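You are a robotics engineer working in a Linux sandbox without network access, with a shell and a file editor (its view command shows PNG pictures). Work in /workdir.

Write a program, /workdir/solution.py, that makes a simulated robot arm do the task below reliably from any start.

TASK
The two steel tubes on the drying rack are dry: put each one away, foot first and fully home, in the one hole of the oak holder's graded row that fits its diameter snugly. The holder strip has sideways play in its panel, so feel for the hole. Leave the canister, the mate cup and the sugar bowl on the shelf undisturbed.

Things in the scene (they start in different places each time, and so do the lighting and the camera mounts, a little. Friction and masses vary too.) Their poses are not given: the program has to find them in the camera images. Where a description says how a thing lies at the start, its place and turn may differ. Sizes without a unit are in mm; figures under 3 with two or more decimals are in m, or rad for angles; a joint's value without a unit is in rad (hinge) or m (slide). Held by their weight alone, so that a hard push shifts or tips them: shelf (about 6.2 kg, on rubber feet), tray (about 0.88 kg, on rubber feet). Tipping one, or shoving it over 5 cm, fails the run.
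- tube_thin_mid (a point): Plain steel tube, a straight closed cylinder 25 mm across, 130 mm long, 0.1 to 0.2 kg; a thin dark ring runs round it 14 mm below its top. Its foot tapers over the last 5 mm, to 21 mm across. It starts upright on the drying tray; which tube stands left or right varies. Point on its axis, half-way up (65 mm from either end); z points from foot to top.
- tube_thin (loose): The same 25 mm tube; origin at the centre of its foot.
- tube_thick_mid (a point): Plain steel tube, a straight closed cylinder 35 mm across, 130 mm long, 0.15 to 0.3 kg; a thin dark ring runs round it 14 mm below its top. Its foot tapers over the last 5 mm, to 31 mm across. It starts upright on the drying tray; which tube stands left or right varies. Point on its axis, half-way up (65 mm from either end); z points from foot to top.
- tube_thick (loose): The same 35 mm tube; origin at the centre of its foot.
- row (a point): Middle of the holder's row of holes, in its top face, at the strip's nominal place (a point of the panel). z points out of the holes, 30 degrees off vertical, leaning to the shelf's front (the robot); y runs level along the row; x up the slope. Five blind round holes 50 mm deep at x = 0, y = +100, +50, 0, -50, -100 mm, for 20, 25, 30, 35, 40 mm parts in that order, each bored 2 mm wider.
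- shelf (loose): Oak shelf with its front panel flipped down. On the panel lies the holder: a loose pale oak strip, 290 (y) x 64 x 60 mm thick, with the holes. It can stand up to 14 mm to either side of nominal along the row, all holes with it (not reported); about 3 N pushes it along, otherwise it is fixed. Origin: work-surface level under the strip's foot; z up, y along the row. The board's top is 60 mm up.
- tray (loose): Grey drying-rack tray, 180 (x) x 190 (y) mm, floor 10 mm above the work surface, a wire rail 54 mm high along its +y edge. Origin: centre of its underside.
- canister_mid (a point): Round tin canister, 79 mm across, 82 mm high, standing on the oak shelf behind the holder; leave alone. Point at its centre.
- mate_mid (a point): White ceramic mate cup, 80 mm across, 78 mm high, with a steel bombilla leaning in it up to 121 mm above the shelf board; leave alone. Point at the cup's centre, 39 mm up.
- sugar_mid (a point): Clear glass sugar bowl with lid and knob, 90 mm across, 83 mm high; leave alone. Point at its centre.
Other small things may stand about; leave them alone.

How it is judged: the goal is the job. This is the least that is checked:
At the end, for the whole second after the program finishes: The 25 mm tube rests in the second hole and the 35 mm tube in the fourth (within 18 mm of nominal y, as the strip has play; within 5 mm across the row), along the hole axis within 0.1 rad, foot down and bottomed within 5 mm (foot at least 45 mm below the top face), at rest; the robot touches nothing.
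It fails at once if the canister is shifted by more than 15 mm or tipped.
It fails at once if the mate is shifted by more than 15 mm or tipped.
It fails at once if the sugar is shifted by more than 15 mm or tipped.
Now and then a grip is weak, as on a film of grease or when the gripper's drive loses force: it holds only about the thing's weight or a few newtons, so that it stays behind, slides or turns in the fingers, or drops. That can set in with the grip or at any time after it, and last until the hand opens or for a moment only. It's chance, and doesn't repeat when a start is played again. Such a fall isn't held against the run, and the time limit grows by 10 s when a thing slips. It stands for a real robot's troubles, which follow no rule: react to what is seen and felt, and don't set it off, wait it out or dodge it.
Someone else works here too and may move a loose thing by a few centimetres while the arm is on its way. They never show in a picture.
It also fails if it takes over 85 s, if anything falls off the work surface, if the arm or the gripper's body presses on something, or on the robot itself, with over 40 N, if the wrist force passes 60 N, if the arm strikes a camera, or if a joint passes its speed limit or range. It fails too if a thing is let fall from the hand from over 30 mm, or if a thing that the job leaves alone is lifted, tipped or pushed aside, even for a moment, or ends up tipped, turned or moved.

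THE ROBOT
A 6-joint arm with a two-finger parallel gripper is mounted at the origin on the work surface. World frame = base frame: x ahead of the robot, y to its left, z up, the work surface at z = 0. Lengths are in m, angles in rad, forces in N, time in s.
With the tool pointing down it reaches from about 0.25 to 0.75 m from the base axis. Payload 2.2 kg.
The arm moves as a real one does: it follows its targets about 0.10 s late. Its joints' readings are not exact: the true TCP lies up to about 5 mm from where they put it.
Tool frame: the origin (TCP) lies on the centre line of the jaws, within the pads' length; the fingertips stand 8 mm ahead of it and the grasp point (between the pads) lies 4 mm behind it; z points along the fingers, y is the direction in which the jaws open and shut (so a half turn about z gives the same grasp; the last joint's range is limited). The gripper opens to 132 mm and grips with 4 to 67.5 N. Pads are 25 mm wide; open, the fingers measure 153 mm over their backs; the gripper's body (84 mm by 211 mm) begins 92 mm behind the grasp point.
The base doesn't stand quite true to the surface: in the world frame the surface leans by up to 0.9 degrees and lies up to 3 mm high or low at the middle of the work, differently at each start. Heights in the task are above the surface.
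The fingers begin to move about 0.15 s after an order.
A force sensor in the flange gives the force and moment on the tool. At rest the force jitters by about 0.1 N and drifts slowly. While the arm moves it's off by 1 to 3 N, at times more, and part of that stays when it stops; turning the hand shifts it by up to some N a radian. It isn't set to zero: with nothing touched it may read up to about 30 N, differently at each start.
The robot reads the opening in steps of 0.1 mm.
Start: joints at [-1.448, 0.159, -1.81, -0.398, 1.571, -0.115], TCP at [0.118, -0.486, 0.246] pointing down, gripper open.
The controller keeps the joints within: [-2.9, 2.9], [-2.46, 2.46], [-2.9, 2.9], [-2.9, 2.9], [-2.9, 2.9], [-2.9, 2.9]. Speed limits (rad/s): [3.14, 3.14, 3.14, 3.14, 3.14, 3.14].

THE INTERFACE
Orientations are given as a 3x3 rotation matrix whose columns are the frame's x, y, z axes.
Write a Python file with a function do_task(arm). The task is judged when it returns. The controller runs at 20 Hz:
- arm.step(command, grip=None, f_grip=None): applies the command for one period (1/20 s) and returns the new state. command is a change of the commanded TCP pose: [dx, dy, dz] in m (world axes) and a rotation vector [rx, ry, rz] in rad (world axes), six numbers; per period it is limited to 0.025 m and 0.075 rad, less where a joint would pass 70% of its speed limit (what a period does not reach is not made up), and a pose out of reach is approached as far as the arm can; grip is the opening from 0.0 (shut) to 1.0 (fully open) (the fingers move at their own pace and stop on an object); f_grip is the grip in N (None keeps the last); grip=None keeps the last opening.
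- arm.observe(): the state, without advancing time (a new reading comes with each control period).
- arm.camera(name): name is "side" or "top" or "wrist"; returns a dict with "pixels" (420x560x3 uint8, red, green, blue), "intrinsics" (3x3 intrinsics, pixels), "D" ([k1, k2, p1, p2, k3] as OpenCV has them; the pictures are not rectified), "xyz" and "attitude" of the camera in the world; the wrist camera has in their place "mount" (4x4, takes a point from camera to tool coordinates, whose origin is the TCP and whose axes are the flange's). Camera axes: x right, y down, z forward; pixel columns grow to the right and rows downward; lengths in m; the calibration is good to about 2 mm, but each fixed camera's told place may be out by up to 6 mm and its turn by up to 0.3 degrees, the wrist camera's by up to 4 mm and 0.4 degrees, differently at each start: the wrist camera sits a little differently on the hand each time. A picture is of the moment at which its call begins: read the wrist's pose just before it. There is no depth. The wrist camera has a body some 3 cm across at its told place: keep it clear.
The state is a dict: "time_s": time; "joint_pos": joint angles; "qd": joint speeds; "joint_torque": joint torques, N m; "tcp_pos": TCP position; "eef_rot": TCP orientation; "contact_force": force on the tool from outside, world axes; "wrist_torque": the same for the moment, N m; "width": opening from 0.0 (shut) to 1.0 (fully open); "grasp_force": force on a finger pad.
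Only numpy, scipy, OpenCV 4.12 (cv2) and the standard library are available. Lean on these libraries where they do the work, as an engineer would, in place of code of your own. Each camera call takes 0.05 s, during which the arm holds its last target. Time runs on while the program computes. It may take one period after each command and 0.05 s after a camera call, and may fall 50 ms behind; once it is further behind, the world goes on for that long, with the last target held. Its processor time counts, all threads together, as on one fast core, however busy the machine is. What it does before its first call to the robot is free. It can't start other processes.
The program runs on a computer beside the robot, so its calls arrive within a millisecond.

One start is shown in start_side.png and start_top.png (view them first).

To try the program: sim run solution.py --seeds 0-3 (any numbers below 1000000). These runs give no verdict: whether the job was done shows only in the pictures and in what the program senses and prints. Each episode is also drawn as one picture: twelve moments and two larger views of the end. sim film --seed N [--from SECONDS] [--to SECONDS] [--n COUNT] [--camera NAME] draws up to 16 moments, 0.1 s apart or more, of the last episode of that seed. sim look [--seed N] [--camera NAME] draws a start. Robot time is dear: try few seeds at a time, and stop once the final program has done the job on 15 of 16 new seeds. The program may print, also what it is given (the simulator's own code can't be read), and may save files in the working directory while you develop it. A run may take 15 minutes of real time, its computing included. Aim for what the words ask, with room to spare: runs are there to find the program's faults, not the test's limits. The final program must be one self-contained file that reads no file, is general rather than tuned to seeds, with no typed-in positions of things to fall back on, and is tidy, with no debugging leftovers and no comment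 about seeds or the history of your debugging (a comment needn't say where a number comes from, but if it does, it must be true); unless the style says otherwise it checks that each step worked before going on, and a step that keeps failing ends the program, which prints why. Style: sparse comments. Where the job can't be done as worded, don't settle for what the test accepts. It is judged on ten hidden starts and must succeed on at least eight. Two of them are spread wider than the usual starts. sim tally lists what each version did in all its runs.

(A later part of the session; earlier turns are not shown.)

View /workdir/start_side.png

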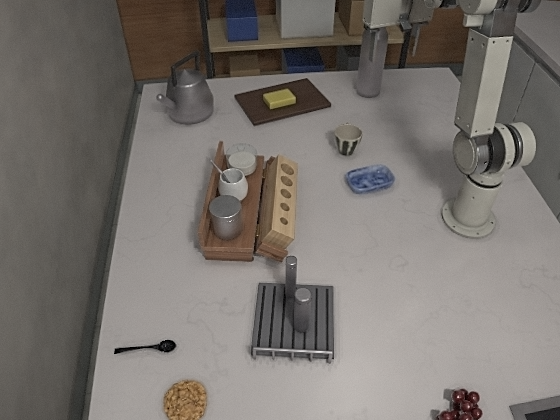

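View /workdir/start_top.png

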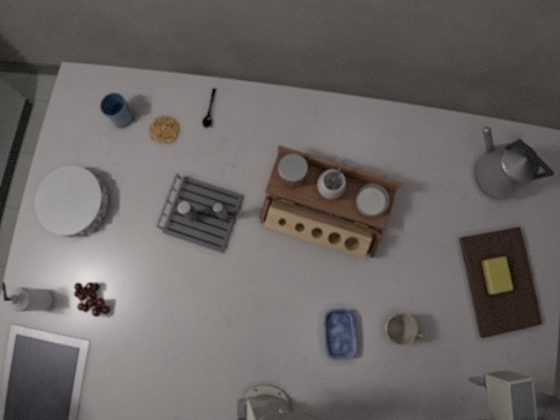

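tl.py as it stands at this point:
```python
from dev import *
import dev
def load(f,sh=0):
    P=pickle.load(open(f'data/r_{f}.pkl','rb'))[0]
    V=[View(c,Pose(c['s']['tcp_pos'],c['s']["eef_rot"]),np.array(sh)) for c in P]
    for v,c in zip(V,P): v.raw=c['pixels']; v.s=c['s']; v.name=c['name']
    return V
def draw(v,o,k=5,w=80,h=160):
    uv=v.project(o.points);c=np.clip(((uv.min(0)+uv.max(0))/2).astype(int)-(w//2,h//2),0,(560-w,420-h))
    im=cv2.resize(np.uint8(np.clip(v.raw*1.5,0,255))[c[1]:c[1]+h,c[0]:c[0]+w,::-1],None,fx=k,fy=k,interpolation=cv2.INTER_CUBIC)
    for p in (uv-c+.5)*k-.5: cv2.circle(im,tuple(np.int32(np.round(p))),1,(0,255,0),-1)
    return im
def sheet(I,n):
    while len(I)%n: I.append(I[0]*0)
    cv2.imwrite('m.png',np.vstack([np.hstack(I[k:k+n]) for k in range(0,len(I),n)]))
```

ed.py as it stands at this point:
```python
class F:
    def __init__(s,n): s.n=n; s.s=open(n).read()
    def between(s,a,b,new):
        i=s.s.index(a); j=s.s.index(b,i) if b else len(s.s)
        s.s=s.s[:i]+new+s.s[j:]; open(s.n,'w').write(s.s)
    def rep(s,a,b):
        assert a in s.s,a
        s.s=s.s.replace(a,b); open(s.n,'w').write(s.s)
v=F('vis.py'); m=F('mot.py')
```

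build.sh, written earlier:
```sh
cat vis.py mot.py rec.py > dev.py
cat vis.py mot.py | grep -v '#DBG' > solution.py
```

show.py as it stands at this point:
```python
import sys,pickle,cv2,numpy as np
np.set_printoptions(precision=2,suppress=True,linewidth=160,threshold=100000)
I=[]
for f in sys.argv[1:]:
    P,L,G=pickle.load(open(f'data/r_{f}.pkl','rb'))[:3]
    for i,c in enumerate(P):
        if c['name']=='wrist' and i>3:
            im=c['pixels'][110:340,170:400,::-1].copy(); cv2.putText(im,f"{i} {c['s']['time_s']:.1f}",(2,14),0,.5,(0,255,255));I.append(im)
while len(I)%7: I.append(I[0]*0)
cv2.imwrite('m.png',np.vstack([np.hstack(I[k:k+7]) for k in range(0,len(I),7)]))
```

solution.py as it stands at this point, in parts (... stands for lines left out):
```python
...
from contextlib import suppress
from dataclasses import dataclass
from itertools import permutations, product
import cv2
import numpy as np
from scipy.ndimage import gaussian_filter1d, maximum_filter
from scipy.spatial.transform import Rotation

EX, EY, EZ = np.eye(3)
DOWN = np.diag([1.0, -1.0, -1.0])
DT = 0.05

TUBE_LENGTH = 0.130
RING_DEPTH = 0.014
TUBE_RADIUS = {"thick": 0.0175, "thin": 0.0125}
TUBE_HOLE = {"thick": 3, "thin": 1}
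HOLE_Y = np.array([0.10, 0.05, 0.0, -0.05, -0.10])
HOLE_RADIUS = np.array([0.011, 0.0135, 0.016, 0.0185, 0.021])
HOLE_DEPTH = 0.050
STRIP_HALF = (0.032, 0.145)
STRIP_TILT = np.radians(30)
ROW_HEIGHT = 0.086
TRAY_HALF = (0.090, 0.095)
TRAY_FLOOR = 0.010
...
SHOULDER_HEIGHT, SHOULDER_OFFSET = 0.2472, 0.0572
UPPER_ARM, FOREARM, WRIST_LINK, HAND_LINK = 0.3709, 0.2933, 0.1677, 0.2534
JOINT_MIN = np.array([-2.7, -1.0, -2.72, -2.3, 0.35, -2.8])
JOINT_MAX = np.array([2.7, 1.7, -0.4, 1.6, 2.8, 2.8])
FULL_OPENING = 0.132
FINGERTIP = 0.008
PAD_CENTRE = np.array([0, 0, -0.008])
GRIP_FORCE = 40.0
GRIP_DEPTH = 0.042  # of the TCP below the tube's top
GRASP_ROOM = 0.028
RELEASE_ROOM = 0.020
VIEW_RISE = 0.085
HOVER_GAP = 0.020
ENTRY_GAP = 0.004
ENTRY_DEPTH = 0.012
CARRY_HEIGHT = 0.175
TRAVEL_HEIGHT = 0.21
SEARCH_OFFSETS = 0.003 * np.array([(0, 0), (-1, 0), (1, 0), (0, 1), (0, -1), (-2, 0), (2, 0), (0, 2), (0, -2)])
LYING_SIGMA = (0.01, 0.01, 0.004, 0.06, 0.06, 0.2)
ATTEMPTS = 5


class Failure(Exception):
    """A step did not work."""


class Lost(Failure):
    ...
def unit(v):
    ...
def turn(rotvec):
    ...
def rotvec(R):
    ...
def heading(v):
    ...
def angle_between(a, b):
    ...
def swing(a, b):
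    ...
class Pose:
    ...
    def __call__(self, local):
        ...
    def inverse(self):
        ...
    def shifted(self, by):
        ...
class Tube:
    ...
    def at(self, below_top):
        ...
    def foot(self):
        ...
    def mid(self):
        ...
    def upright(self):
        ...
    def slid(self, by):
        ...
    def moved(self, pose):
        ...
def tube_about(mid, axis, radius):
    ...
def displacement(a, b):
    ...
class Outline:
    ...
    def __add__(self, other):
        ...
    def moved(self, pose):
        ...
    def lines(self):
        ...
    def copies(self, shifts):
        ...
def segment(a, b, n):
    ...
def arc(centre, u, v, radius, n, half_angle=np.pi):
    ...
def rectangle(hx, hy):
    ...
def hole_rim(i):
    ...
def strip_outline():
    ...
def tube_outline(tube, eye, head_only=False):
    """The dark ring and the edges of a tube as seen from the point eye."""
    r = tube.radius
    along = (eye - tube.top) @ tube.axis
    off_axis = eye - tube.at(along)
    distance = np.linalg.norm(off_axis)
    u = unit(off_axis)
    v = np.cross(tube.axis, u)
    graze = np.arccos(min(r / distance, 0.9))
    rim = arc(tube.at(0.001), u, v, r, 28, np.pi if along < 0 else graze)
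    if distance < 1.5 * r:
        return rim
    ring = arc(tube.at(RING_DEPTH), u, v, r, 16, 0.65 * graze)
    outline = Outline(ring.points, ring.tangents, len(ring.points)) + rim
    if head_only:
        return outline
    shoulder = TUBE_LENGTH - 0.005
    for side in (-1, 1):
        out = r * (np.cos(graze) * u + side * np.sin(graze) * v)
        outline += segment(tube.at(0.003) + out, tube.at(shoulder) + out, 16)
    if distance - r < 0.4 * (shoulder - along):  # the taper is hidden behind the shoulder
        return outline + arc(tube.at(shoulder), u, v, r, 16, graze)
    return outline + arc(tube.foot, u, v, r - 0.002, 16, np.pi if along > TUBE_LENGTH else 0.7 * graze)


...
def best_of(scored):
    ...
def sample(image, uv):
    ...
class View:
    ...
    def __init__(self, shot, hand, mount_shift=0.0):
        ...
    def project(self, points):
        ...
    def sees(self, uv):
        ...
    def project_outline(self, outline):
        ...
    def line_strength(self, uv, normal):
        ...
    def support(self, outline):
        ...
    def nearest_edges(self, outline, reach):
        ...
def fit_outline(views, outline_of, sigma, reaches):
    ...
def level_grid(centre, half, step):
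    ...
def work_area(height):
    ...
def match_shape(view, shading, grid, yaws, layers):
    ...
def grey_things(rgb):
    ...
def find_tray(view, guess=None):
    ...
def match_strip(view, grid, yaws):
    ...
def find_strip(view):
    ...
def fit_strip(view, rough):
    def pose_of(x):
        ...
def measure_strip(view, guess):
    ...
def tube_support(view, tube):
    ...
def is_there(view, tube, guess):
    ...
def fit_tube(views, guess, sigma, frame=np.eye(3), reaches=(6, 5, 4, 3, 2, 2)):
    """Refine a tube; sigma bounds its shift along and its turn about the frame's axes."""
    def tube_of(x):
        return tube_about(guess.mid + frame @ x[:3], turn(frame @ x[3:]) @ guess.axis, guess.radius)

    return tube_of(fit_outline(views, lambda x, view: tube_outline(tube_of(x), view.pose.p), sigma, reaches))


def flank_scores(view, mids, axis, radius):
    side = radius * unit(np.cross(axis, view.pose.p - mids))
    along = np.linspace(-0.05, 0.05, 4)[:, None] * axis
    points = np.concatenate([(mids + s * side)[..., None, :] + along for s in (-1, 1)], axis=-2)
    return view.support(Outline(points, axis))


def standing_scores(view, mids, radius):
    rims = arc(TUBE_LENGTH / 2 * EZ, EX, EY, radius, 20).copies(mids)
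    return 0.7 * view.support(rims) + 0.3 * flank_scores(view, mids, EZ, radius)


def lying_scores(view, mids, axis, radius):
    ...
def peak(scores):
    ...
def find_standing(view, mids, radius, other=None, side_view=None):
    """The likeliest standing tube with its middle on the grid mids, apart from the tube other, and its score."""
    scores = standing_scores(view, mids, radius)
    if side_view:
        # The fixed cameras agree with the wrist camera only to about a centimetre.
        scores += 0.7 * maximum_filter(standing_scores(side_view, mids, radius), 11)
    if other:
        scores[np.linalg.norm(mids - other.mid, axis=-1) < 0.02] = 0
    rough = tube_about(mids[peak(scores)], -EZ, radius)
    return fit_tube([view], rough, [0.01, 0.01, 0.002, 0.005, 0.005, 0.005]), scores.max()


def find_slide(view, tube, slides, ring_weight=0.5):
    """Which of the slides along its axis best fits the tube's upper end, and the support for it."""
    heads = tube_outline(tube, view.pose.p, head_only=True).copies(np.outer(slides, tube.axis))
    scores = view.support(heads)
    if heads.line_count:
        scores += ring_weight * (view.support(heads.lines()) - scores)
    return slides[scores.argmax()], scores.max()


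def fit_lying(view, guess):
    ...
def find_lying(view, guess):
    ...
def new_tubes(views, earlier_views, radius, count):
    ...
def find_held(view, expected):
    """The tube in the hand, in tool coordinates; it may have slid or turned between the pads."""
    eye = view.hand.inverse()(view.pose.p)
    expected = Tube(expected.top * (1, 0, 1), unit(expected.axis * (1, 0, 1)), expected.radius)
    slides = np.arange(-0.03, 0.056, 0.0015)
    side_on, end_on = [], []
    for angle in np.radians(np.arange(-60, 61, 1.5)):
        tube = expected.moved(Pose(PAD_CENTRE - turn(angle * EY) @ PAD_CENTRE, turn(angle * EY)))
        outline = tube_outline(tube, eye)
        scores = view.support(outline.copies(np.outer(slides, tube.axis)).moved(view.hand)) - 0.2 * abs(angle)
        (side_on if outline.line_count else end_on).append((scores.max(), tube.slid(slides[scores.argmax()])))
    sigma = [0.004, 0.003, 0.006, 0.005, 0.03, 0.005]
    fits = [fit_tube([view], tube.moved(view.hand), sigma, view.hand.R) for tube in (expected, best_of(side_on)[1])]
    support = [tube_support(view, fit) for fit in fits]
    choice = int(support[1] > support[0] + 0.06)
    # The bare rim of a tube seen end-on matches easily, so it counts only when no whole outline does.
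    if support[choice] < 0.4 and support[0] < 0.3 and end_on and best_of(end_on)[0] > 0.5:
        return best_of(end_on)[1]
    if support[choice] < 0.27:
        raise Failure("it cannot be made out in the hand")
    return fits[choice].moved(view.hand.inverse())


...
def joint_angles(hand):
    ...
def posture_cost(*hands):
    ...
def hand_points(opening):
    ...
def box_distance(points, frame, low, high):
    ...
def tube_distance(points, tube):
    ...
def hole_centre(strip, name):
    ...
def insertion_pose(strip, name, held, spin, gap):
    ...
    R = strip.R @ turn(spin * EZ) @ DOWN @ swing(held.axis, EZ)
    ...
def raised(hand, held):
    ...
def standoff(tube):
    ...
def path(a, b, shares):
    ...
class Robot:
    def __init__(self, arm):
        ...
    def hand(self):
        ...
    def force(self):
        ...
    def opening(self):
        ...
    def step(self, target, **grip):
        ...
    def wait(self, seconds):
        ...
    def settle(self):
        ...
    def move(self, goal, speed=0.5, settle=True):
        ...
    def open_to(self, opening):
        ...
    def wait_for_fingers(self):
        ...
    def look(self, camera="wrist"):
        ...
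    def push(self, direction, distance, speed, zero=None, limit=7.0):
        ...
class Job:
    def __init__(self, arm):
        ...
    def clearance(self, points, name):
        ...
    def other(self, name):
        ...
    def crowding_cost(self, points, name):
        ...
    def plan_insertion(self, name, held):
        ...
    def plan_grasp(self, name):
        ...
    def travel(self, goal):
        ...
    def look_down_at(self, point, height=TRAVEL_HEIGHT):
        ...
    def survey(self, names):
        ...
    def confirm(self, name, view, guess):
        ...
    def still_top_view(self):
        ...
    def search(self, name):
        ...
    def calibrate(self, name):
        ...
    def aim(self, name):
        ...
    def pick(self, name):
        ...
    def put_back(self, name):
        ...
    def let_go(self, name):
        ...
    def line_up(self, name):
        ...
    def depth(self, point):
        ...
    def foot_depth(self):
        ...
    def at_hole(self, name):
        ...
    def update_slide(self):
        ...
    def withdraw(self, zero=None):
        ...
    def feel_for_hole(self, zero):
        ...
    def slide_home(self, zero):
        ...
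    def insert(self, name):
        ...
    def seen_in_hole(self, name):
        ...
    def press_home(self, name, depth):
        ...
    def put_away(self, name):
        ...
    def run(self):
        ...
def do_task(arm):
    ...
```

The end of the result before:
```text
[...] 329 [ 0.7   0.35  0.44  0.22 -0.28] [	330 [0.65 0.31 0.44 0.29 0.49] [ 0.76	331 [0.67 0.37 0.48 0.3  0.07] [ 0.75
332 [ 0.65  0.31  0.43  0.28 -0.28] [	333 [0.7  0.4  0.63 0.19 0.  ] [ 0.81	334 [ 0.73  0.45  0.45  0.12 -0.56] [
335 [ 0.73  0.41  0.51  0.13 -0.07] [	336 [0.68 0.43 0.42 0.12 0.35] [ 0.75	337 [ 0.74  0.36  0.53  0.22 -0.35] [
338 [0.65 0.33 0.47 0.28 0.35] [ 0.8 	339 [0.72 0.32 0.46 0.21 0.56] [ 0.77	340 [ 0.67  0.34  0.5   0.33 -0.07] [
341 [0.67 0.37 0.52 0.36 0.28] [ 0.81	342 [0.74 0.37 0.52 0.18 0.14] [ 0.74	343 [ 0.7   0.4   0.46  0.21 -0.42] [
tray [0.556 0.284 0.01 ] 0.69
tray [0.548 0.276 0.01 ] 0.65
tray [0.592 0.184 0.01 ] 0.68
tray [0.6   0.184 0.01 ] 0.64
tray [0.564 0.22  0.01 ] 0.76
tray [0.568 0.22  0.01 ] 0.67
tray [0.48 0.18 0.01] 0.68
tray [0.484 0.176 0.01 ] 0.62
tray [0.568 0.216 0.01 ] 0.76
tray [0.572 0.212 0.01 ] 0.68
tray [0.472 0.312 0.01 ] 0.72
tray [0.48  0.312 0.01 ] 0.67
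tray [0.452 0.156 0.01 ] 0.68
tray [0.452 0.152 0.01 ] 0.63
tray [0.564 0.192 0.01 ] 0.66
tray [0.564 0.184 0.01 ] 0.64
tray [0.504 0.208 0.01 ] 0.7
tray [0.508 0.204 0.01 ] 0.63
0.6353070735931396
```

```bash
cd /workdir; md5sum solution.py; for s in 106 500-503 504-507; do sim run solution.py --seeds $s | grep -v 'printed:\|drawn'; done
```

```text
6463df3dd4ecb56ff12146e643498c60  solution.py
seed 106: ran (53.43 s, 1.48 s of it while the program computed)
  peaks (forces smoothed over 0.04 s; joint_speed as a share of its limit): {'wrist_N': 12.58, 'joint_speed': 0.43}
    The thick tube is home: the bottom of its hole was felt.
    The thin tube is home: the bottom of its hole was felt.
1 run
seed 500: ran (59.29 s, 1.39 s of it while the program computed)
  peaks (forces smoothed over 0.04 s; joint_speed as a share of its limit): {'wrist_N': 18.31, 'joint_speed': 0.49}
    Trouble with the thick tube at 14.1 s: the grip gave way on lifting.
    The thick tube is home: the bottom of its hole was felt.
    The thin tube is home: the bottom of its hole was felt.
seed 501: ran (49.58 s, 1.63 s of it while the program computed)
  peaks (forces smoothed over 0.04 s; joint_speed as a share of its limit): {'wrist_N': 13.63, 'joint_speed': 0.5}
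    The thick tube is home: the bottom of its hole was felt.
    The thin tube is home: the bottom of its hole was felt.
seed 502: ran (51.89 s, 1.49 s of it while the program computed)
  peaks (forces smoothed over 0.04 s; joint_speed as a share of its limit): {'wrist_N': 12.47, 'joint_speed': 0.44}
    The thick tube is home: the bottom of its hole was felt.
    The thin tube is home: the bottom of its hole was felt.
seed 503: ran (54.01 s, 1.46 s of it while the program computed)
  peaks (forces smoothed over 0.04 s; joint_speed as a share of its limit): {'wrist_N': 15.88, 'joint_speed': 0.47}
    The thick tube is home: the bottom of its hole was felt.
    The thin tube is home: the bottom of its hole was felt.
4 run
seed 504: ran (51.87 s, 1.52 s of it while the program computed)
  peaks (forces smoothed over 0.04 s; joint_speed as a share of its limit): {'wrist_N': 11.73, 'joint_speed': 0.43}
    The thick tube is home: the bottom of its hole was felt.
    The thin tube is home: the bottom of its hole was felt.
seed 505: ran (32.79 s, 1.04 s of it while the program computed)
  peaks (forces smoothed over 0.04 s; joint_speed as a share of its limit): {'wrist_N': 1.25, 'joint_speed': 0.43}
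    Trouble with the thick tube at 9.0 s: it is not where it was.
    Trouble with the thick tube at 14.5 s: it is not where it was.
    Trouble with the thick tube at 20.0 s: it is not where it was.
    Trouble with the thick tube at 25.5 s: it is not where it was.
    Trouble with the thick tube at 31.0 s: it is not where it was.
    Stopped: the thick tube was not put away in 5 attempts (it is not where it was)
seed 506: ran (49.72 s, 1.47 s of it while the program computed)
  peaks (forces smoothed over 0.04 s; joint_speed as a share of its limit): {'wrist_N': 14.43, 'joint_speed': 0.44}
    The thick tube is home: the bottom of its hole was felt.
    The thin tube is home: the bottom of its hole was felt.
seed 507: ran (50.29 s, 1.49 s of it while the program computed)
  peaks (forces smoothed over 0.04 s; joint_speed as a share of its limit): {'wrist_N': 13.68, 'joint_speed': 0.47}
    The thick tube is home: the bottom of its hole was felt.
    The thin tube is home: the bottom of its hole was felt.
4 run
```

```bash
cd /workdir; echo "{}" > cfg.txt; sed 's/^ATTEMPTS = 5/ATTEMPTS = 2/' dev.py > dev2.py; sim run dev2.py --seeds 505 | tee o.txt; id=$(grep -o 'r_[0-9]*' o.txt | cut -c3-); cp data/r_$id.pkl data/r_g5.pkl; python3 -c "
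import pickle,cv2,numpy as np
P=pickle.load(open('data/r_g5.pkl','rb'))[0]
cv2.imwrite('m.png',np.hstack([cv2.resize(P[i]['pixels'][140:290,235:335,::-1],None,fx=5,fy=5,interpolation=cv2.INTER_CUBIC) for i in (4,5,6)]))"
```

View /workdir/m.png

```text
seed 505: ran (54.88 s, 2.67 s of it while the program computed)
  peaks (forces smoothed over 0.04 s; joint_speed as a share of its limit): {'wrist_N': 5.84, 'joint_speed': 0.43}
  printed:
    tray [0.568 0.312 0.01 ] 0.73
    tray [0.572 0.296 0.01 ] 0.65
    survey [(2.01, [array([0.6072, 0.3625]), array([0.6038, 0.2745])]), (2.01, [array([0.6072, 0.3625]), array([0.6038, 0.2745])])]
    tube [0.612  0.3666 0.1419] [-0.0003  0.0015 -1.    ] 0.51 head 0.5
    tube [0.6062 0.3579 0.1424] [ 0.0043 -0.002  -1.    ] 0.44 head 0.32
    Trouble with the thick tube at 8.9 s: it is not where it was.
    tube [0.6062 0.3573 0.1424] [ 0.0049 -0.0006 -1.    ] 0.48 head 0.29
    motion 19.501892
    motion 3.9388015
    tray [0.568 0.312 0.01 ] 0.73
    guess 22 [ 0.124 -0.632  0.005] 0.6416204
      ends [ 0.25 -0.01]
    tube [ 0.1774 -0.6448  0.0242] [-0.9583  0.2841 -0.0321] 0.14 head 0.37
      ends [0.37 0.04]
    tube [ 0.1399 -0.646   0.0229] [-0.9827  0.1852 -0.0033] 0.26 head 0.51
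      ends [0.29 0.09]
    tube [ 0.1423 -0.5909  0.0207] [-0.9942  0.1044  0.0263] 0.38 head 0.59
      ends [0.39 0.04]
    tube [ 0.1688 -0.673   0.0208] [-0.9677  0.2516  0.0178] 0.25 head 0.61
      ends [0.5  0.01]
    tube [ 0.1439 -0.6249  0.0228] [-0.9931  0.1172  0.0013] 0.26 head 0.52
    guess 20 [ 0.212 -0.472  0.005] 0.60968935
      ends [0.14 0.11]
    tube [ 0.2584 -0.5144  0.0228] [-0.7367  0.6761 -0.0054] 0.07 head 0.07
      ends [0.14 0.11]
    tube [ 0.2585 -0.5142  0.0227] [-0.7399  0.6727 -0.0049] 0.07 head 0.07
      ends [0.12 0.1 ]
    tube [ 0.2571 -0.5166  0.0227] [-0.7006  0.7136 -0.0018] 0.08 head 0.06
      ends [0.08 0.09]
    tube [ 0.167  -0.4245  0.0221] [ 0.7707 -0.6372  0.0028] 0.04 head 0.05
      ends [0.1  0.09]
    tube [ 0.2431 -0.5081  0.0225] [-0.658   0.753  -0.0016] 0.07 head 0.05
    guess 6 [ 0.232 -0.372  0.005] 0.5821134
      ends [0.08 0.15]
    tube [ 0.3004 -0.3284  0.0231] [-0.8485 -0.5291 -0.0062] 0.09 head 0.14
      ends [0.08 0.19]
    tube [ 0.2884 -0.3214  0.0198] [-0.596  -0.8027  0.0215] 0.12 head 0.19
      ends [0.04 0.19]
    tube [ 0.2645 -0.3455  0.0224] [-0.6561 -0.7547  0.0019] 0.05 head 0.06
      ends [0.06 0.2 ]
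    tube [ 0.3086 -0.2981  0.0221] [-0.6157 -0.788  -0.0004] 0.18 head 0.29
      ends [0.11 0.22]
    tube [ 0.319  -0.3116  0.0224] [-0.8683 -0.496  -0.0027] 0.13 head 0.3
    tray [0.572 0.296 0.01 ] 0.65
    survey [(1.03, [array([0.6082, 0.3627])])]
    tube [0.608  0.3589 0.1398] [-0.0004 -0.0039 -1.    ] 0.43 head 0.3
    tube [0.6122 0.3667 0.1412] [ 0.0003  0.001  -1.    ] 0.53 head 0.48
    tube [0.608  0.3596 0.1404] [ 0.0002 -0.006  -1.    ] 0.5 head 0.41
    shift [ 0.0003 -0.0077  0.    ]
    plan [0.02 0.04 0.   0.   0.  ] 29.5417
    tube [0.6019 0.3644 0.1403] [ 0.0033 -0.002  -1.    ] 0.41 head 0.3
    closed 0.0342 39.9 32.8917
    held [-0.0006 -0.0007 -0.0303] [ 0.0008 -0.0009  0.0997] [0.43 0.52] (np.float64(0.4287561217435296), Tube(top=array([ 0.0067,  0.    , -0.0283]), axis=array([-0.3065,  0.    ,  0.9519]), radius=0.0175))
    strip [ 0.5337 -0.1515  0.0825] 0.56
    held [ 0.0008 -0.0015 -0.0346] [ 0.0011 -0.0013  0.0954] [0.41 0.53] (np.float64(0.28828002975943756), Tube(top=array([ 0.0104,  0.    , -0.0397]), axis=array([-0.3065,  0.    ,  0.9519]), radius=0.0175))
    strip [ 0.5341 -0.1506  0.082 ] 0.72
    held [ 0.0021 -0.0009 -0.0397] [ 0.0024 -0.0014  0.0903] [0.48 0.53] (np.float64(0.23981386926280673), Tube(top=array([-0.0093,  0.    ,  0.0121]), axis=array([-0.4281,  0.    ,  0.9037]), radius=0.0175))
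    strip [ 0.5342 -0.1504  0.0822] 0.69
    held [ 0.0005 -0.0013 -0.034 ] [ 0.0074 -0.0017  0.0958] [0.43 0.5 ] (np.float64(0.24736344959564296), Tube(top=array([-0.0052,  0.    ,  0.0088]), axis=array([-0.3065,  0.    ,  0.9519]), radius=0.0175))
    strip [ 0.5339 -0.1506  0.0829] 0.72
    held [ 0.0006 -0.001  -0.0345] [ 0.0014 -0.0012  0.0955] [0.47 0.4 ] (np.float64(0.28396271851023663), Tube(top=array([ 0.0033,  0.    , -0.0122]), axis=array([-0.3078,  0.    ,  0.9514]), radius=0.0175))
    Trouble with the thick tube at 43.5 s: it does not stay in line with its hole.
    held [ 0.0026 -0.0024 -0.0381] [ 0.002  -0.0021  0.0919] [0.46 0.62] (np.float64(0.3214404920098727), Tube(top=array([ 0.0104,  0.    , -0.0319]), axis=array([-0.3326,  0.    ,  0.9431]), radius=0.0175))
    Stopped: the thick tube was not put away in 2 attempts (it does not stay in line with its hole)
    data/r_74504.pkl
    weak []
seed 505 drawn, picture: /workdir/pics/film_46_505.png
1 run
```

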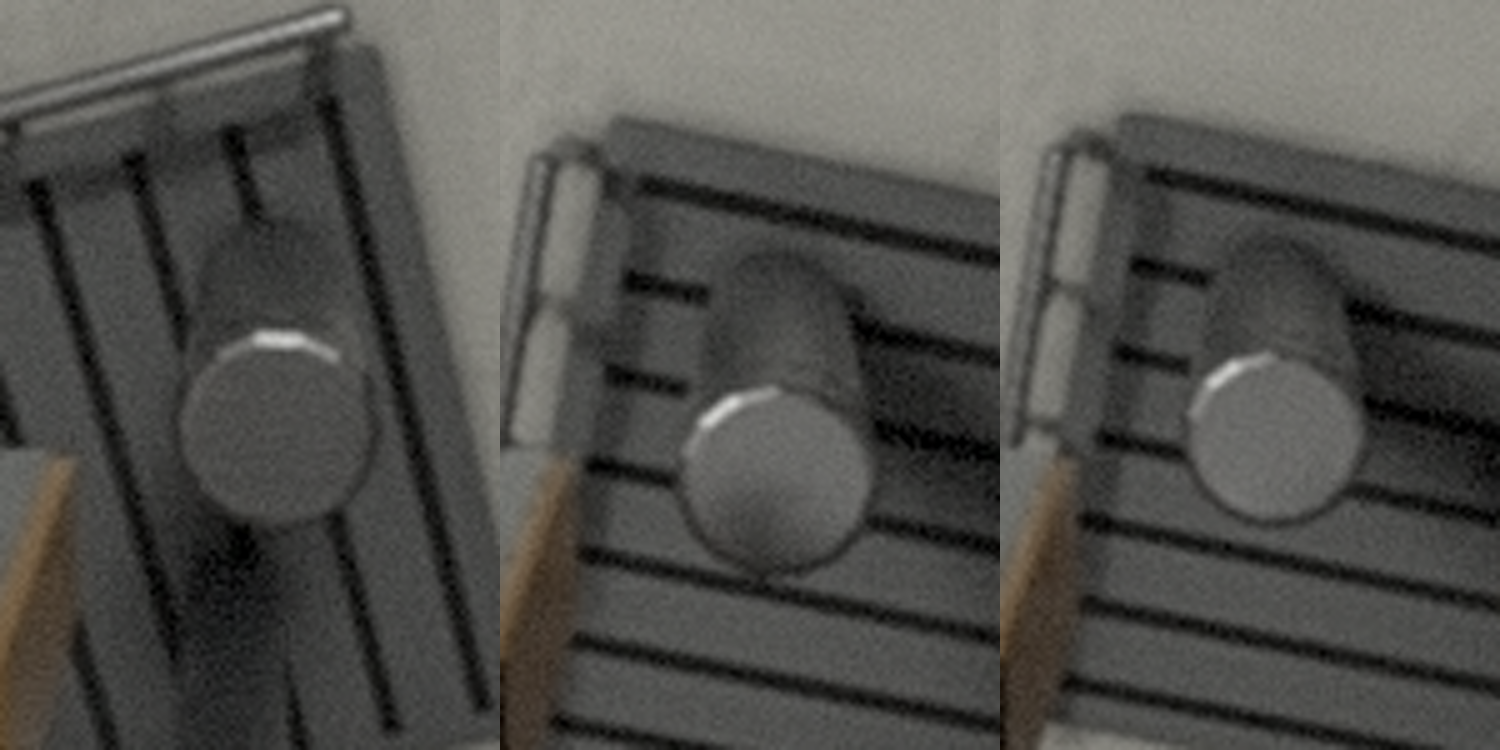

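```bash
cd /workdir; cat > t9.py <<'E'
from tl import *
V=load('g5',(0.0003,-.0077,0));print([(k,v.name[0],round(v.s['time_s'],1)) for k,v in enumerate(V)])
I=[]
for i in (5,6,19):
    v=V[i];t,s=find_standing(v,level_grid(np.array([.605,.365,.075]),.06,.002),.0175);print(t,s);I.append(draw(v,tube_outline(t,v.pose.p),k=8,w=50,h=100))
for i in (20,21,22,23,24):
    v=V[i];t=find_held(v,Tube(-.04*EZ,EZ,.0175)).moved(v.hand);I.append(draw(v,tube_outline(t,v.pose.p)))
sheet(I,4)
E
python3 t9.py
```

View /workdir/m.png

```text
[(0, 't', 0.0), (1, 's', 0.1), (2, 'w', 4.4), (3, 's', 4.5), (4, 'w', 6.9), (5, 'w', 8.9), (6, 'w', 10.4), (7, 't', 13.9), (8, 't', 14.3), (9, 't', 14.8), (10, 's', 14.8), (11, 'w', 17.5), (12, 'w', 19.3), (13, 'w', 20.8), (14, 'w', 24.1), (15, 's', 24.1), (16, 'w', 25.5), (17, 'w', 27.5), (18, 'w', 29.5), (19, 'w', 30.4), (20, 'w', 34.2), (21, 'w', 38.6), (22, 'w', 40.5), (23, 'w', 41.6), (24, 'w', 42.5), (25, 'w', 48.2)]
Tube(top=array([0.6028, 0.3644, 0.1402]), axis=array([ 0.0045,  0.0001, -1.    ]), radius=0.0175) 0.500588162709451
Tube(top=array([0.6021, 0.3639, 0.1406]), axis=array([ 0.005 , -0.0008, -1.    ]), radius=0.0175) 0.5732498229534724
Tube(top=array([0.6021, 0.3646, 0.1403]), axis=array([ 0.0047, -0.0014, -1.    ]), radius=0.0175) 0.5323923637683873
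held [-0.0004 -0.0009 -0.0303] [ 0.0009 -0.001   0.0997] [0.43 0.52] (np.float64(0.4300410078389786), Tube(top=array([ 0.0062,  0.    , -0.027 ]), axis=array([-0.309 ,  0.    ,  0.9511]), radius=0.0175))
held [ 0.0009 -0.0015 -0.0347] [ 0.0011 -0.0013  0.0953] [0.46 0.53] (np.float64(0.30631638312403653), Tube(top=array([ 0.0104,  0.    , -0.0399]), axis=array([-0.309 ,  0.    ,  0.9511]), radius=0.0175))
held [ 0.0022 -0.0011 -0.0391] [ 0.0022 -0.0014  0.0909] [0.51 0.53] (np.float64(0.26267846510853454), Tube(top=array([-0.0096,  0.    ,  0.0135]), axis=array([-0.4067,  0.    ,  0.9135]), radius=0.0175))
held [ 0.0013 -0.0007 -0.0386] [ 0.0023 -0.0012  0.0914] [0.43 0.47] (np.float64(0.26411483093713184), Tube(top=array([-0.0059,  0.    ,  0.0101]), axis=array([-0.309 ,  0.    ,  0.9511]), radius=0.0175))
held [ 0.0017 -0.0009 -0.0386] [ 0.0021 -0.001   0.0914] [0.43 0.48] (np.float64(0.2999057771039395), Tube(top=array([-0.0095,  0.    ,  0.0119]), axis=array([-0.4305,  0.    ,  0.9026]), radius=0.0175))
```

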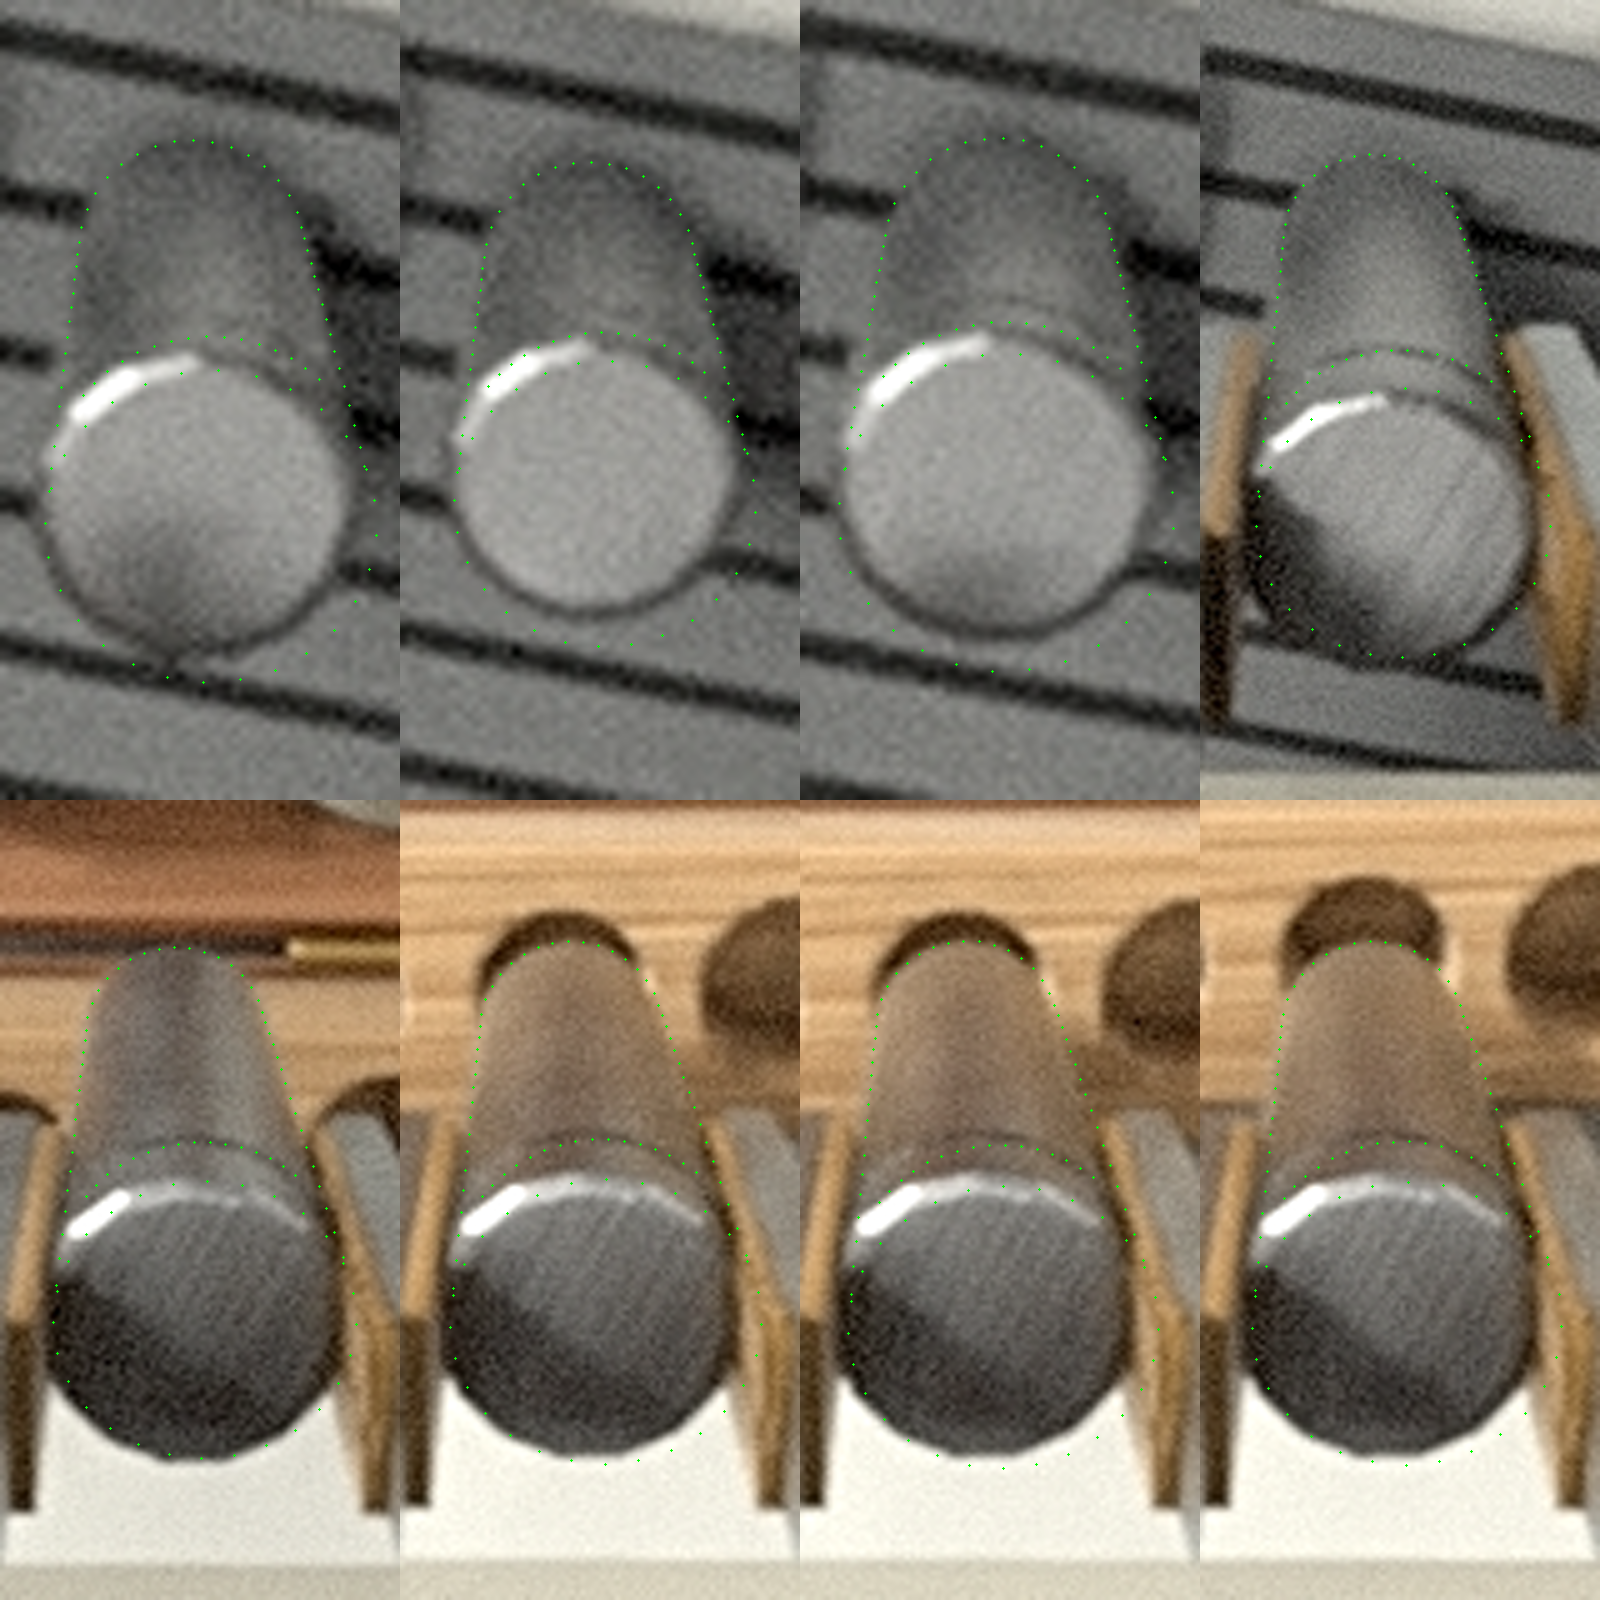

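```bash
cd /workdir; cp dev.py old.py; python3 - <<'E'
from ed import *
v.rep("rim = arc(tube.at(0.001), u, v, r, 28","rim = arc(tube.at(0.001), u, v, r - RIM_INSET, 28")
v.rep("EX, EY, radius, 20)","EX, EY, radius - RIM_INSET, 20)")
v.rep("RING_DEPTH = 0.014\n","RING_DEPTH = 0.014\nRIM_INSET = 0.0004  # the top's edge is rounded\n")
v.between("    rough = tube_about(mids[peak","def find_slide",'''    top = mids[peak(scores)] + TUBE_LENGTH / 2 * EZ
    ray = (top - view.pose.p) / (top - view.pose.p)[2]
    starts = [Tube(top + rise * ray, -EZ, radius) for rise in (-0.007, 0, 0.007)]
    return best_fit(view, starts, STANDING_SIGMA)[1], scores.max()


''')
v.rep('''def flank_scores''','''def best_fit(view, starts, sigma, frame=np.eye(3)):
    """Support and tube of the best of the fits from several starts."""
    fits = [fit_tube([view], start, sigma, frame, reaches=(4, 3, 2, 2)) for start in starts]
    return best_of((tube_support(view, fit), fit) for fit in fits)


def flank_scores''')
v.rep("LYING_SIGMA = (","STANDING_SIGMA = (0.01, 0.01, 0.005, 0.012, 0.012, 0.012)\nHELD_SIGMA = (0.004, 0.004, 0.006, 0.012, 0.03, 0.012)\nLYING_SIGMA = (")
v.between("    expected = Tube(expected.top * (1, 0, 1)","    slides = np.arange(-0.03",'''    expected = Tube(expected.top * (1, 0, 1), unit(expected.axis * (1, 0, 1)), expected.radius)
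    sideways = np.arange(-0.003, 0.0031, 0.00075)
    ray = unit(expected.mid - eye)
    starts = []
    for farther in (-0.008, 0, 0.008):
        nudges = np.array([x * np.cross(EY, ray) + y * EY + farther * ray for x, y in product(sideways, sideways)])
        scores = view.support(tube_outline(expected, eye).copies(nudges).moved(view.hand))
        starts.append(Tube(expected.top + nudges[scores.argmax()], expected.axis, expected.radius).moved(view.hand))
    support, fit = best_fit(view, starts, HELD_SIGMA, view.hand.R)

''')
v.between("    sigma = [0.004, 0.003, 0.006",None,'''    slipped_support, slipped = best_fit(view, [best_of(side_on)[1].moved(view.hand)], HELD_SIGMA, view.hand.R)
    dbg=np.round([support,slipped_support],2) #DBG
    # The bare rim of a tube seen end-on matches easily, so it counts only when no whole outline does.
    if max(support, slipped_support) < 0.4 and end_on and best_of(end_on)[0] > 0.6:
        return best_of(end_on)[1]
    if slipped_support > support + 0.06:
        support, fit = slipped_support, slipped
    t=fit.moved(view.hand.inverse()); print('held',t.top,t.foot,dbg) #DBG
    if support < 0.27:
        raise Failure("it cannot be made out in the hand")
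    return fit.moved(view.hand.inverse())
''')
E
sh build.sh; cat > bench.py <<'E'
import sys,importlib,pickle,numpy as np,time,cv2
cv2.setNumThreads(1)
M=importlib.import_module(sys.argv[1]);M.print=lambda *a:None
if len(sys.argv)>2: M.RIM_INSET=float(sys.argv[2])
globals().update({k:getattr(M,k) for k in dir(M) if k[0]!='_' and k!='print'})
np.set_printoptions(precision=2)
H=[];S=[]
for f in '85223 94037 65835 81363 24868 e3 e4 e2 g5'.split():
    P,L,G=pickle.load(open(f'data/r_{f}.pkl','rb'));hp=lambda s:Pose(s['tcp_pos'],s['eef_rot'])
    mk=lambda i,sh=0:View(P[i],hp(P[i]['s']),sh)
    st=lambda v,r:find_standing(v,level_grid(v.hand.p*(1,1,0)+.075*EZ,.03,.002),r)[0]
    seen=[(v,st(v,.0175).top) for v in (mk(4),mk(5))];h=np.mean([t[2] for _,t in seen])
    (Ra,a),(Rb,b)=[(v.hand.R,t+(t-v.pose.p)*(h-t[2])/(t-v.pose.p)[2]) for v,t in seen]
    sh=np.r_[np.linalg.solve((Ra-Rb)[:2,:2],(b-a)[:2]),0]
    if f=='g5':
        print('g5',sh*1e3,[round(float(v.support(tube_outline(st(v,.0175),v.pose.p,True))),2) for v,_ in seen],[round(t[2],4) for _,t in seen],*[find_held(mk(i,sh),Tube(-.04*EZ,EZ,.0175)).foot*1e3 for i in range(20,25)]);continue
    T=np.array([s['time_s'] for s in L]);G=np.array(G);PT=np.array([c['s']['time_s'] for c in P])
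    ends=[G[k,0] for k in range(len(G)) if (k==len(G)-1 or G[k+1,0]-G[k,0]>1.5) and G[k,2]>7]
    for e in ends:
        s=L[np.argmin(abs(T-e))];w=s['width']*.132
        if w<.02 or (f=='e2' and e>60): continue
        n='thick' if w>.03 else 'thin';r=TUBE_RADIUS[n]
        k=np.argmin(abs(T-e))
        while L[k]['grasp_force']>20:k-=1
        grasp=hp(L[k+3])
        if grasp.p[2]<.07: continue
        i=np.searchsorted(PT,T[k]);strip=measure_strip(mk(i+2,sh),find_strip(mk(0)))
        true=hp(s).inverse()(hole_centre(strip,n)-.0505*strip.R[:,2])
        if abs(true[2]-.085)>.02: continue
        v=mk(i-1,sh);t=st(v,r);ex=t.moved(grasp.inverse());S.append([*(ex.foot-true)*1e3,v.support(tube_outline(t,v.pose.p,True)),tube_support(v,t)])
        for j in (1,2):
            v=mk(i+j,sh);t0=time.time();u=find_held(v,ex);dt=time.time()-t0;H.append([*(u.foot-true)*1e3,u.mid[1]*1e3,np.degrees(angle_between(u.axis,ex.axis)),tube_support(v,u.moved(v.hand))])
for A in (np.array(S),np.array(H)): print(len(A),'mean',A.mean(0),'sd',A.std(0),'min',A.min(0),'max',A.max(0))
print(dt)
E
(python3 bench.py old >b0 & python3 bench.py dev 0 >b1 & python3 bench.py dev 0.0004 >b2 & python3 bench.py dev 0.0008 >b3; wait); tail -n 5 b0 b1 b2 b3
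```

```text
==> b0 <==

==> b1 <==

==> b2 <==

==> b3 <==
Traceback (most recent call last):
  File "/workdir/bench.py", line 27, in <module>
    i=np.searchsorted(PT,T[k]);strip=measure_strip(mk(i+2,sh),find_strip(mk(0)))
                                     ~~~~~~~~~~~~~^^^^^^^^^^^^^^^^^^^^^^^^^^^^^^
  File "/workdir/old.py", line 411, in measure_strip
    raise Failure("the holes cannot be made out")
old.Failure: the holes cannot be made out
Traceback (most recent call last):
  File "/workdir/bench.py", line 27, in <module>
    i=np.searchsorted(PT,T[k]);strip=measure_strip(mk(i+2,sh),find_strip(mk(0)))
                                     ~~~~~~~~~~~~~^^^^^^^^^^^^^^^^^^^^^^^^^^^^^^
  File "/workdir/dev.py", line 414, in measure_strip
    raise Failure("the holes cannot be made out")
dev.Failure: the holes cannot be made out
Traceback (most recent call last):
  File "/workdir/bench.py", line 27, in <module>
    i=np.searchsorted(PT,T[k]);strip=measure_strip(mk(i+2,sh),find_strip(mk(0)))
                                     ~~~~~~~~~~~~~^^^^^^^^^^^^^^^^^^^^^^^^^^^^^^
  File "/workdir/dev.py", line 414, in measure_strip
    raise Failure("the holes cannot be made out")
dev.Failure: the holes cannot be made out
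Traceback (most recent call last):
  File "/workdir/bench.py", line 27, in <module>
    i=np.searchsorted(PT,T[k]);strip=measure_strip(mk(i+2,sh),find_strip(mk(0)))
                                     ~~~~~~~~~~~~~^^^^^^^^^^^^^^^^^^^^^^^^^^^^^^
  File "/workdir/dev.py", line 414, in measure_strip
    raise Failure("the holes cannot be made out")
dev.Failure: the holes cannot be made out
```

```bash
cd /workdir; sed -i "s/if w<.02 or/if s['tcp_pos'][2]<.07 or w>.04 or w<.02 or/" bench.py; (python3 bench.py old >b0 & python3 bench.py dev 0 >b1 & python3 bench.py dev 0.0004 >b2 & python3 bench.py dev 0.0008 >b3; wait) 2>&1 | tail; tail -n 5 b0 b1 b2 b3
```

```text
  File "/workdir/dev.py", line 414, in measure_strip
    raise Failure("the holes cannot be made out")
dev.Failure: the holes cannot be made out
Traceback (most recent call last):
  File "/workdir/bench.py", line 27, in <module>
    i=np.searchsorted(PT,T[k]);strip=measure_strip(mk(i+2,sh),find_strip(mk(0)))
                                     ~~~~~~~~~~~~~^^^^^^^^^^^^^^^^^^^^^^^^^^^^^^
  File "/workdir/dev.py", line 414, in measure_strip
    raise Failure("the holes cannot be made out")
dev.Failure: the holes cannot be made out
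==> b0 <==

==> b1 <==

==> b2 <==

==> b3 <==
```

```bash
cd /workdir; sed -i "s/if s\['tcp_pos'\]\[2\]<.07 or/if s['tcp_pos'][1]>.05 or s['tcp_pos'][2]<.07 or/" bench.py; (python3 bench.py old >b0 & python3 bench.py dev 0 >b1 & python3 bench.py dev 0.0004 >b2 & python3 bench.py dev 0.0008 >b3; wait) 2>&1 | tail; tail -n 5 b0 b1 b2 b3
```

```text
==> b0 <==
g5 [ 1.19 -9.87  0.  ] [0.49, 0.34] [np.float64(0.1414), np.float64(0.1404)] [ 2.83 -3.03 92.08] [  0.95  -2.98 100.48] [ 1.59 -2.98 99.75] [  1.32  -2.61 102.  ] [ 3.05 -2.94 91.66]
12 mean [0.28 0.95 6.   0.61 0.51] sd [ 3.05  0.62 15.13  0.1   0.08] min [-9.02  0.1  -3.18  0.39  0.31] max [ 3.    2.37 55.18  0.81  0.61]
24 mean [ 0.11  1.11  3.51 -0.18  0.73  0.65] sd [1.2  0.46 6.46 0.43 0.96 0.07] min [-3.89  0.4  -1.38 -1.31  0.17  0.43] max [ 1.34  2.13 26.41  0.42  3.87  0.75]
0.12425994873046875

==> b1 <==
g5 [ 3.36 -9.06  0.  ] [0.61, 0.36] [np.float64(0.1303), np.float64(0.1336)] [ 4.16 -2.24 98.19] [  3.39  -2.06 100.01] [  3.34  -2.34 100.48] [  3.42  -2.69 100.77] [  3.33  -2.44 100.61]
12 mean [-0.84  1.   10.41  0.62  0.53] sd [ 3.71  0.58 15.4   0.11  0.08] min [-12.09   0.3   -4.63   0.39   0.35] max [ 4.17  2.16 58.63  0.79  0.64]
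24 mean [-0.08  0.82  4.15  0.27  0.86  0.66] sd [1.37 0.38 7.62 0.83 1.23 0.06] min [-4.43  0.02 -0.11 -1.61  0.09  0.45] max [ 1.18  1.86 30.28  1.66  5.    0.75]
0.10924053192138672

==> b2 <==
g5 [ 2.62 -8.52  0.  ] [0.62, 0.42] [np.float64(0.1331), np.float64(0.1346)] [ 3.89 -2.   95.4 ] [ 3.02 -1.57 98.05] [ 3.23 -2.13 98.15] [ 3.21 -2.23 98.1 ] [ 3.18 -2.33 97.88]
12 mean [0.05 0.91 8.34 0.63 0.54] sd [ 2.2   0.86 13.14  0.1   0.07] min [-4.25 -1.39 -4.65  0.37  0.36] max [ 4.94  1.99 48.75  0.8   0.63]
24 mean [0.29 0.77 1.66 0.24 0.83 0.65] sd [1.42 0.49 5.6  0.86 0.66 0.06] min [-3.45 -0.17 -3.63 -1.61  0.09  0.49] max [ 2.08  2.05 18.77  1.79  2.91  0.74]
0.10635566711425781

==> b3 <==
g5 [-0.13 -8.34  0.  ] [0.47, 0.43] [np.float64(0.1503), np.float64(0.1386)] [ 1.06 -1.74 96.47] [ 1.41 -2.04 91.82] [ 2.2  -2.75 88.53] [ 2.22 -2.71 88.63] [ 2.18 -2.94 88.35]
12 mean [-0.29  1.22  7.59  0.59  0.52] sd [ 3.8   0.96 16.22  0.13  0.07] min [-12.05   0.09  -5.73   0.33   0.35] max [ 3.63  3.88 58.57  0.75  0.6 ]
24 mean [ 1.07  0.62  0.83 -0.32  1.29  0.64] sd [1.7  0.41 8.73 0.75 1.9  0.07] min [-4.09 -0.35 -4.88 -1.65  0.12  0.43] max [ 5.75  1.4  29.72  1.1   9.52  0.74]
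0.11012506484985352
```

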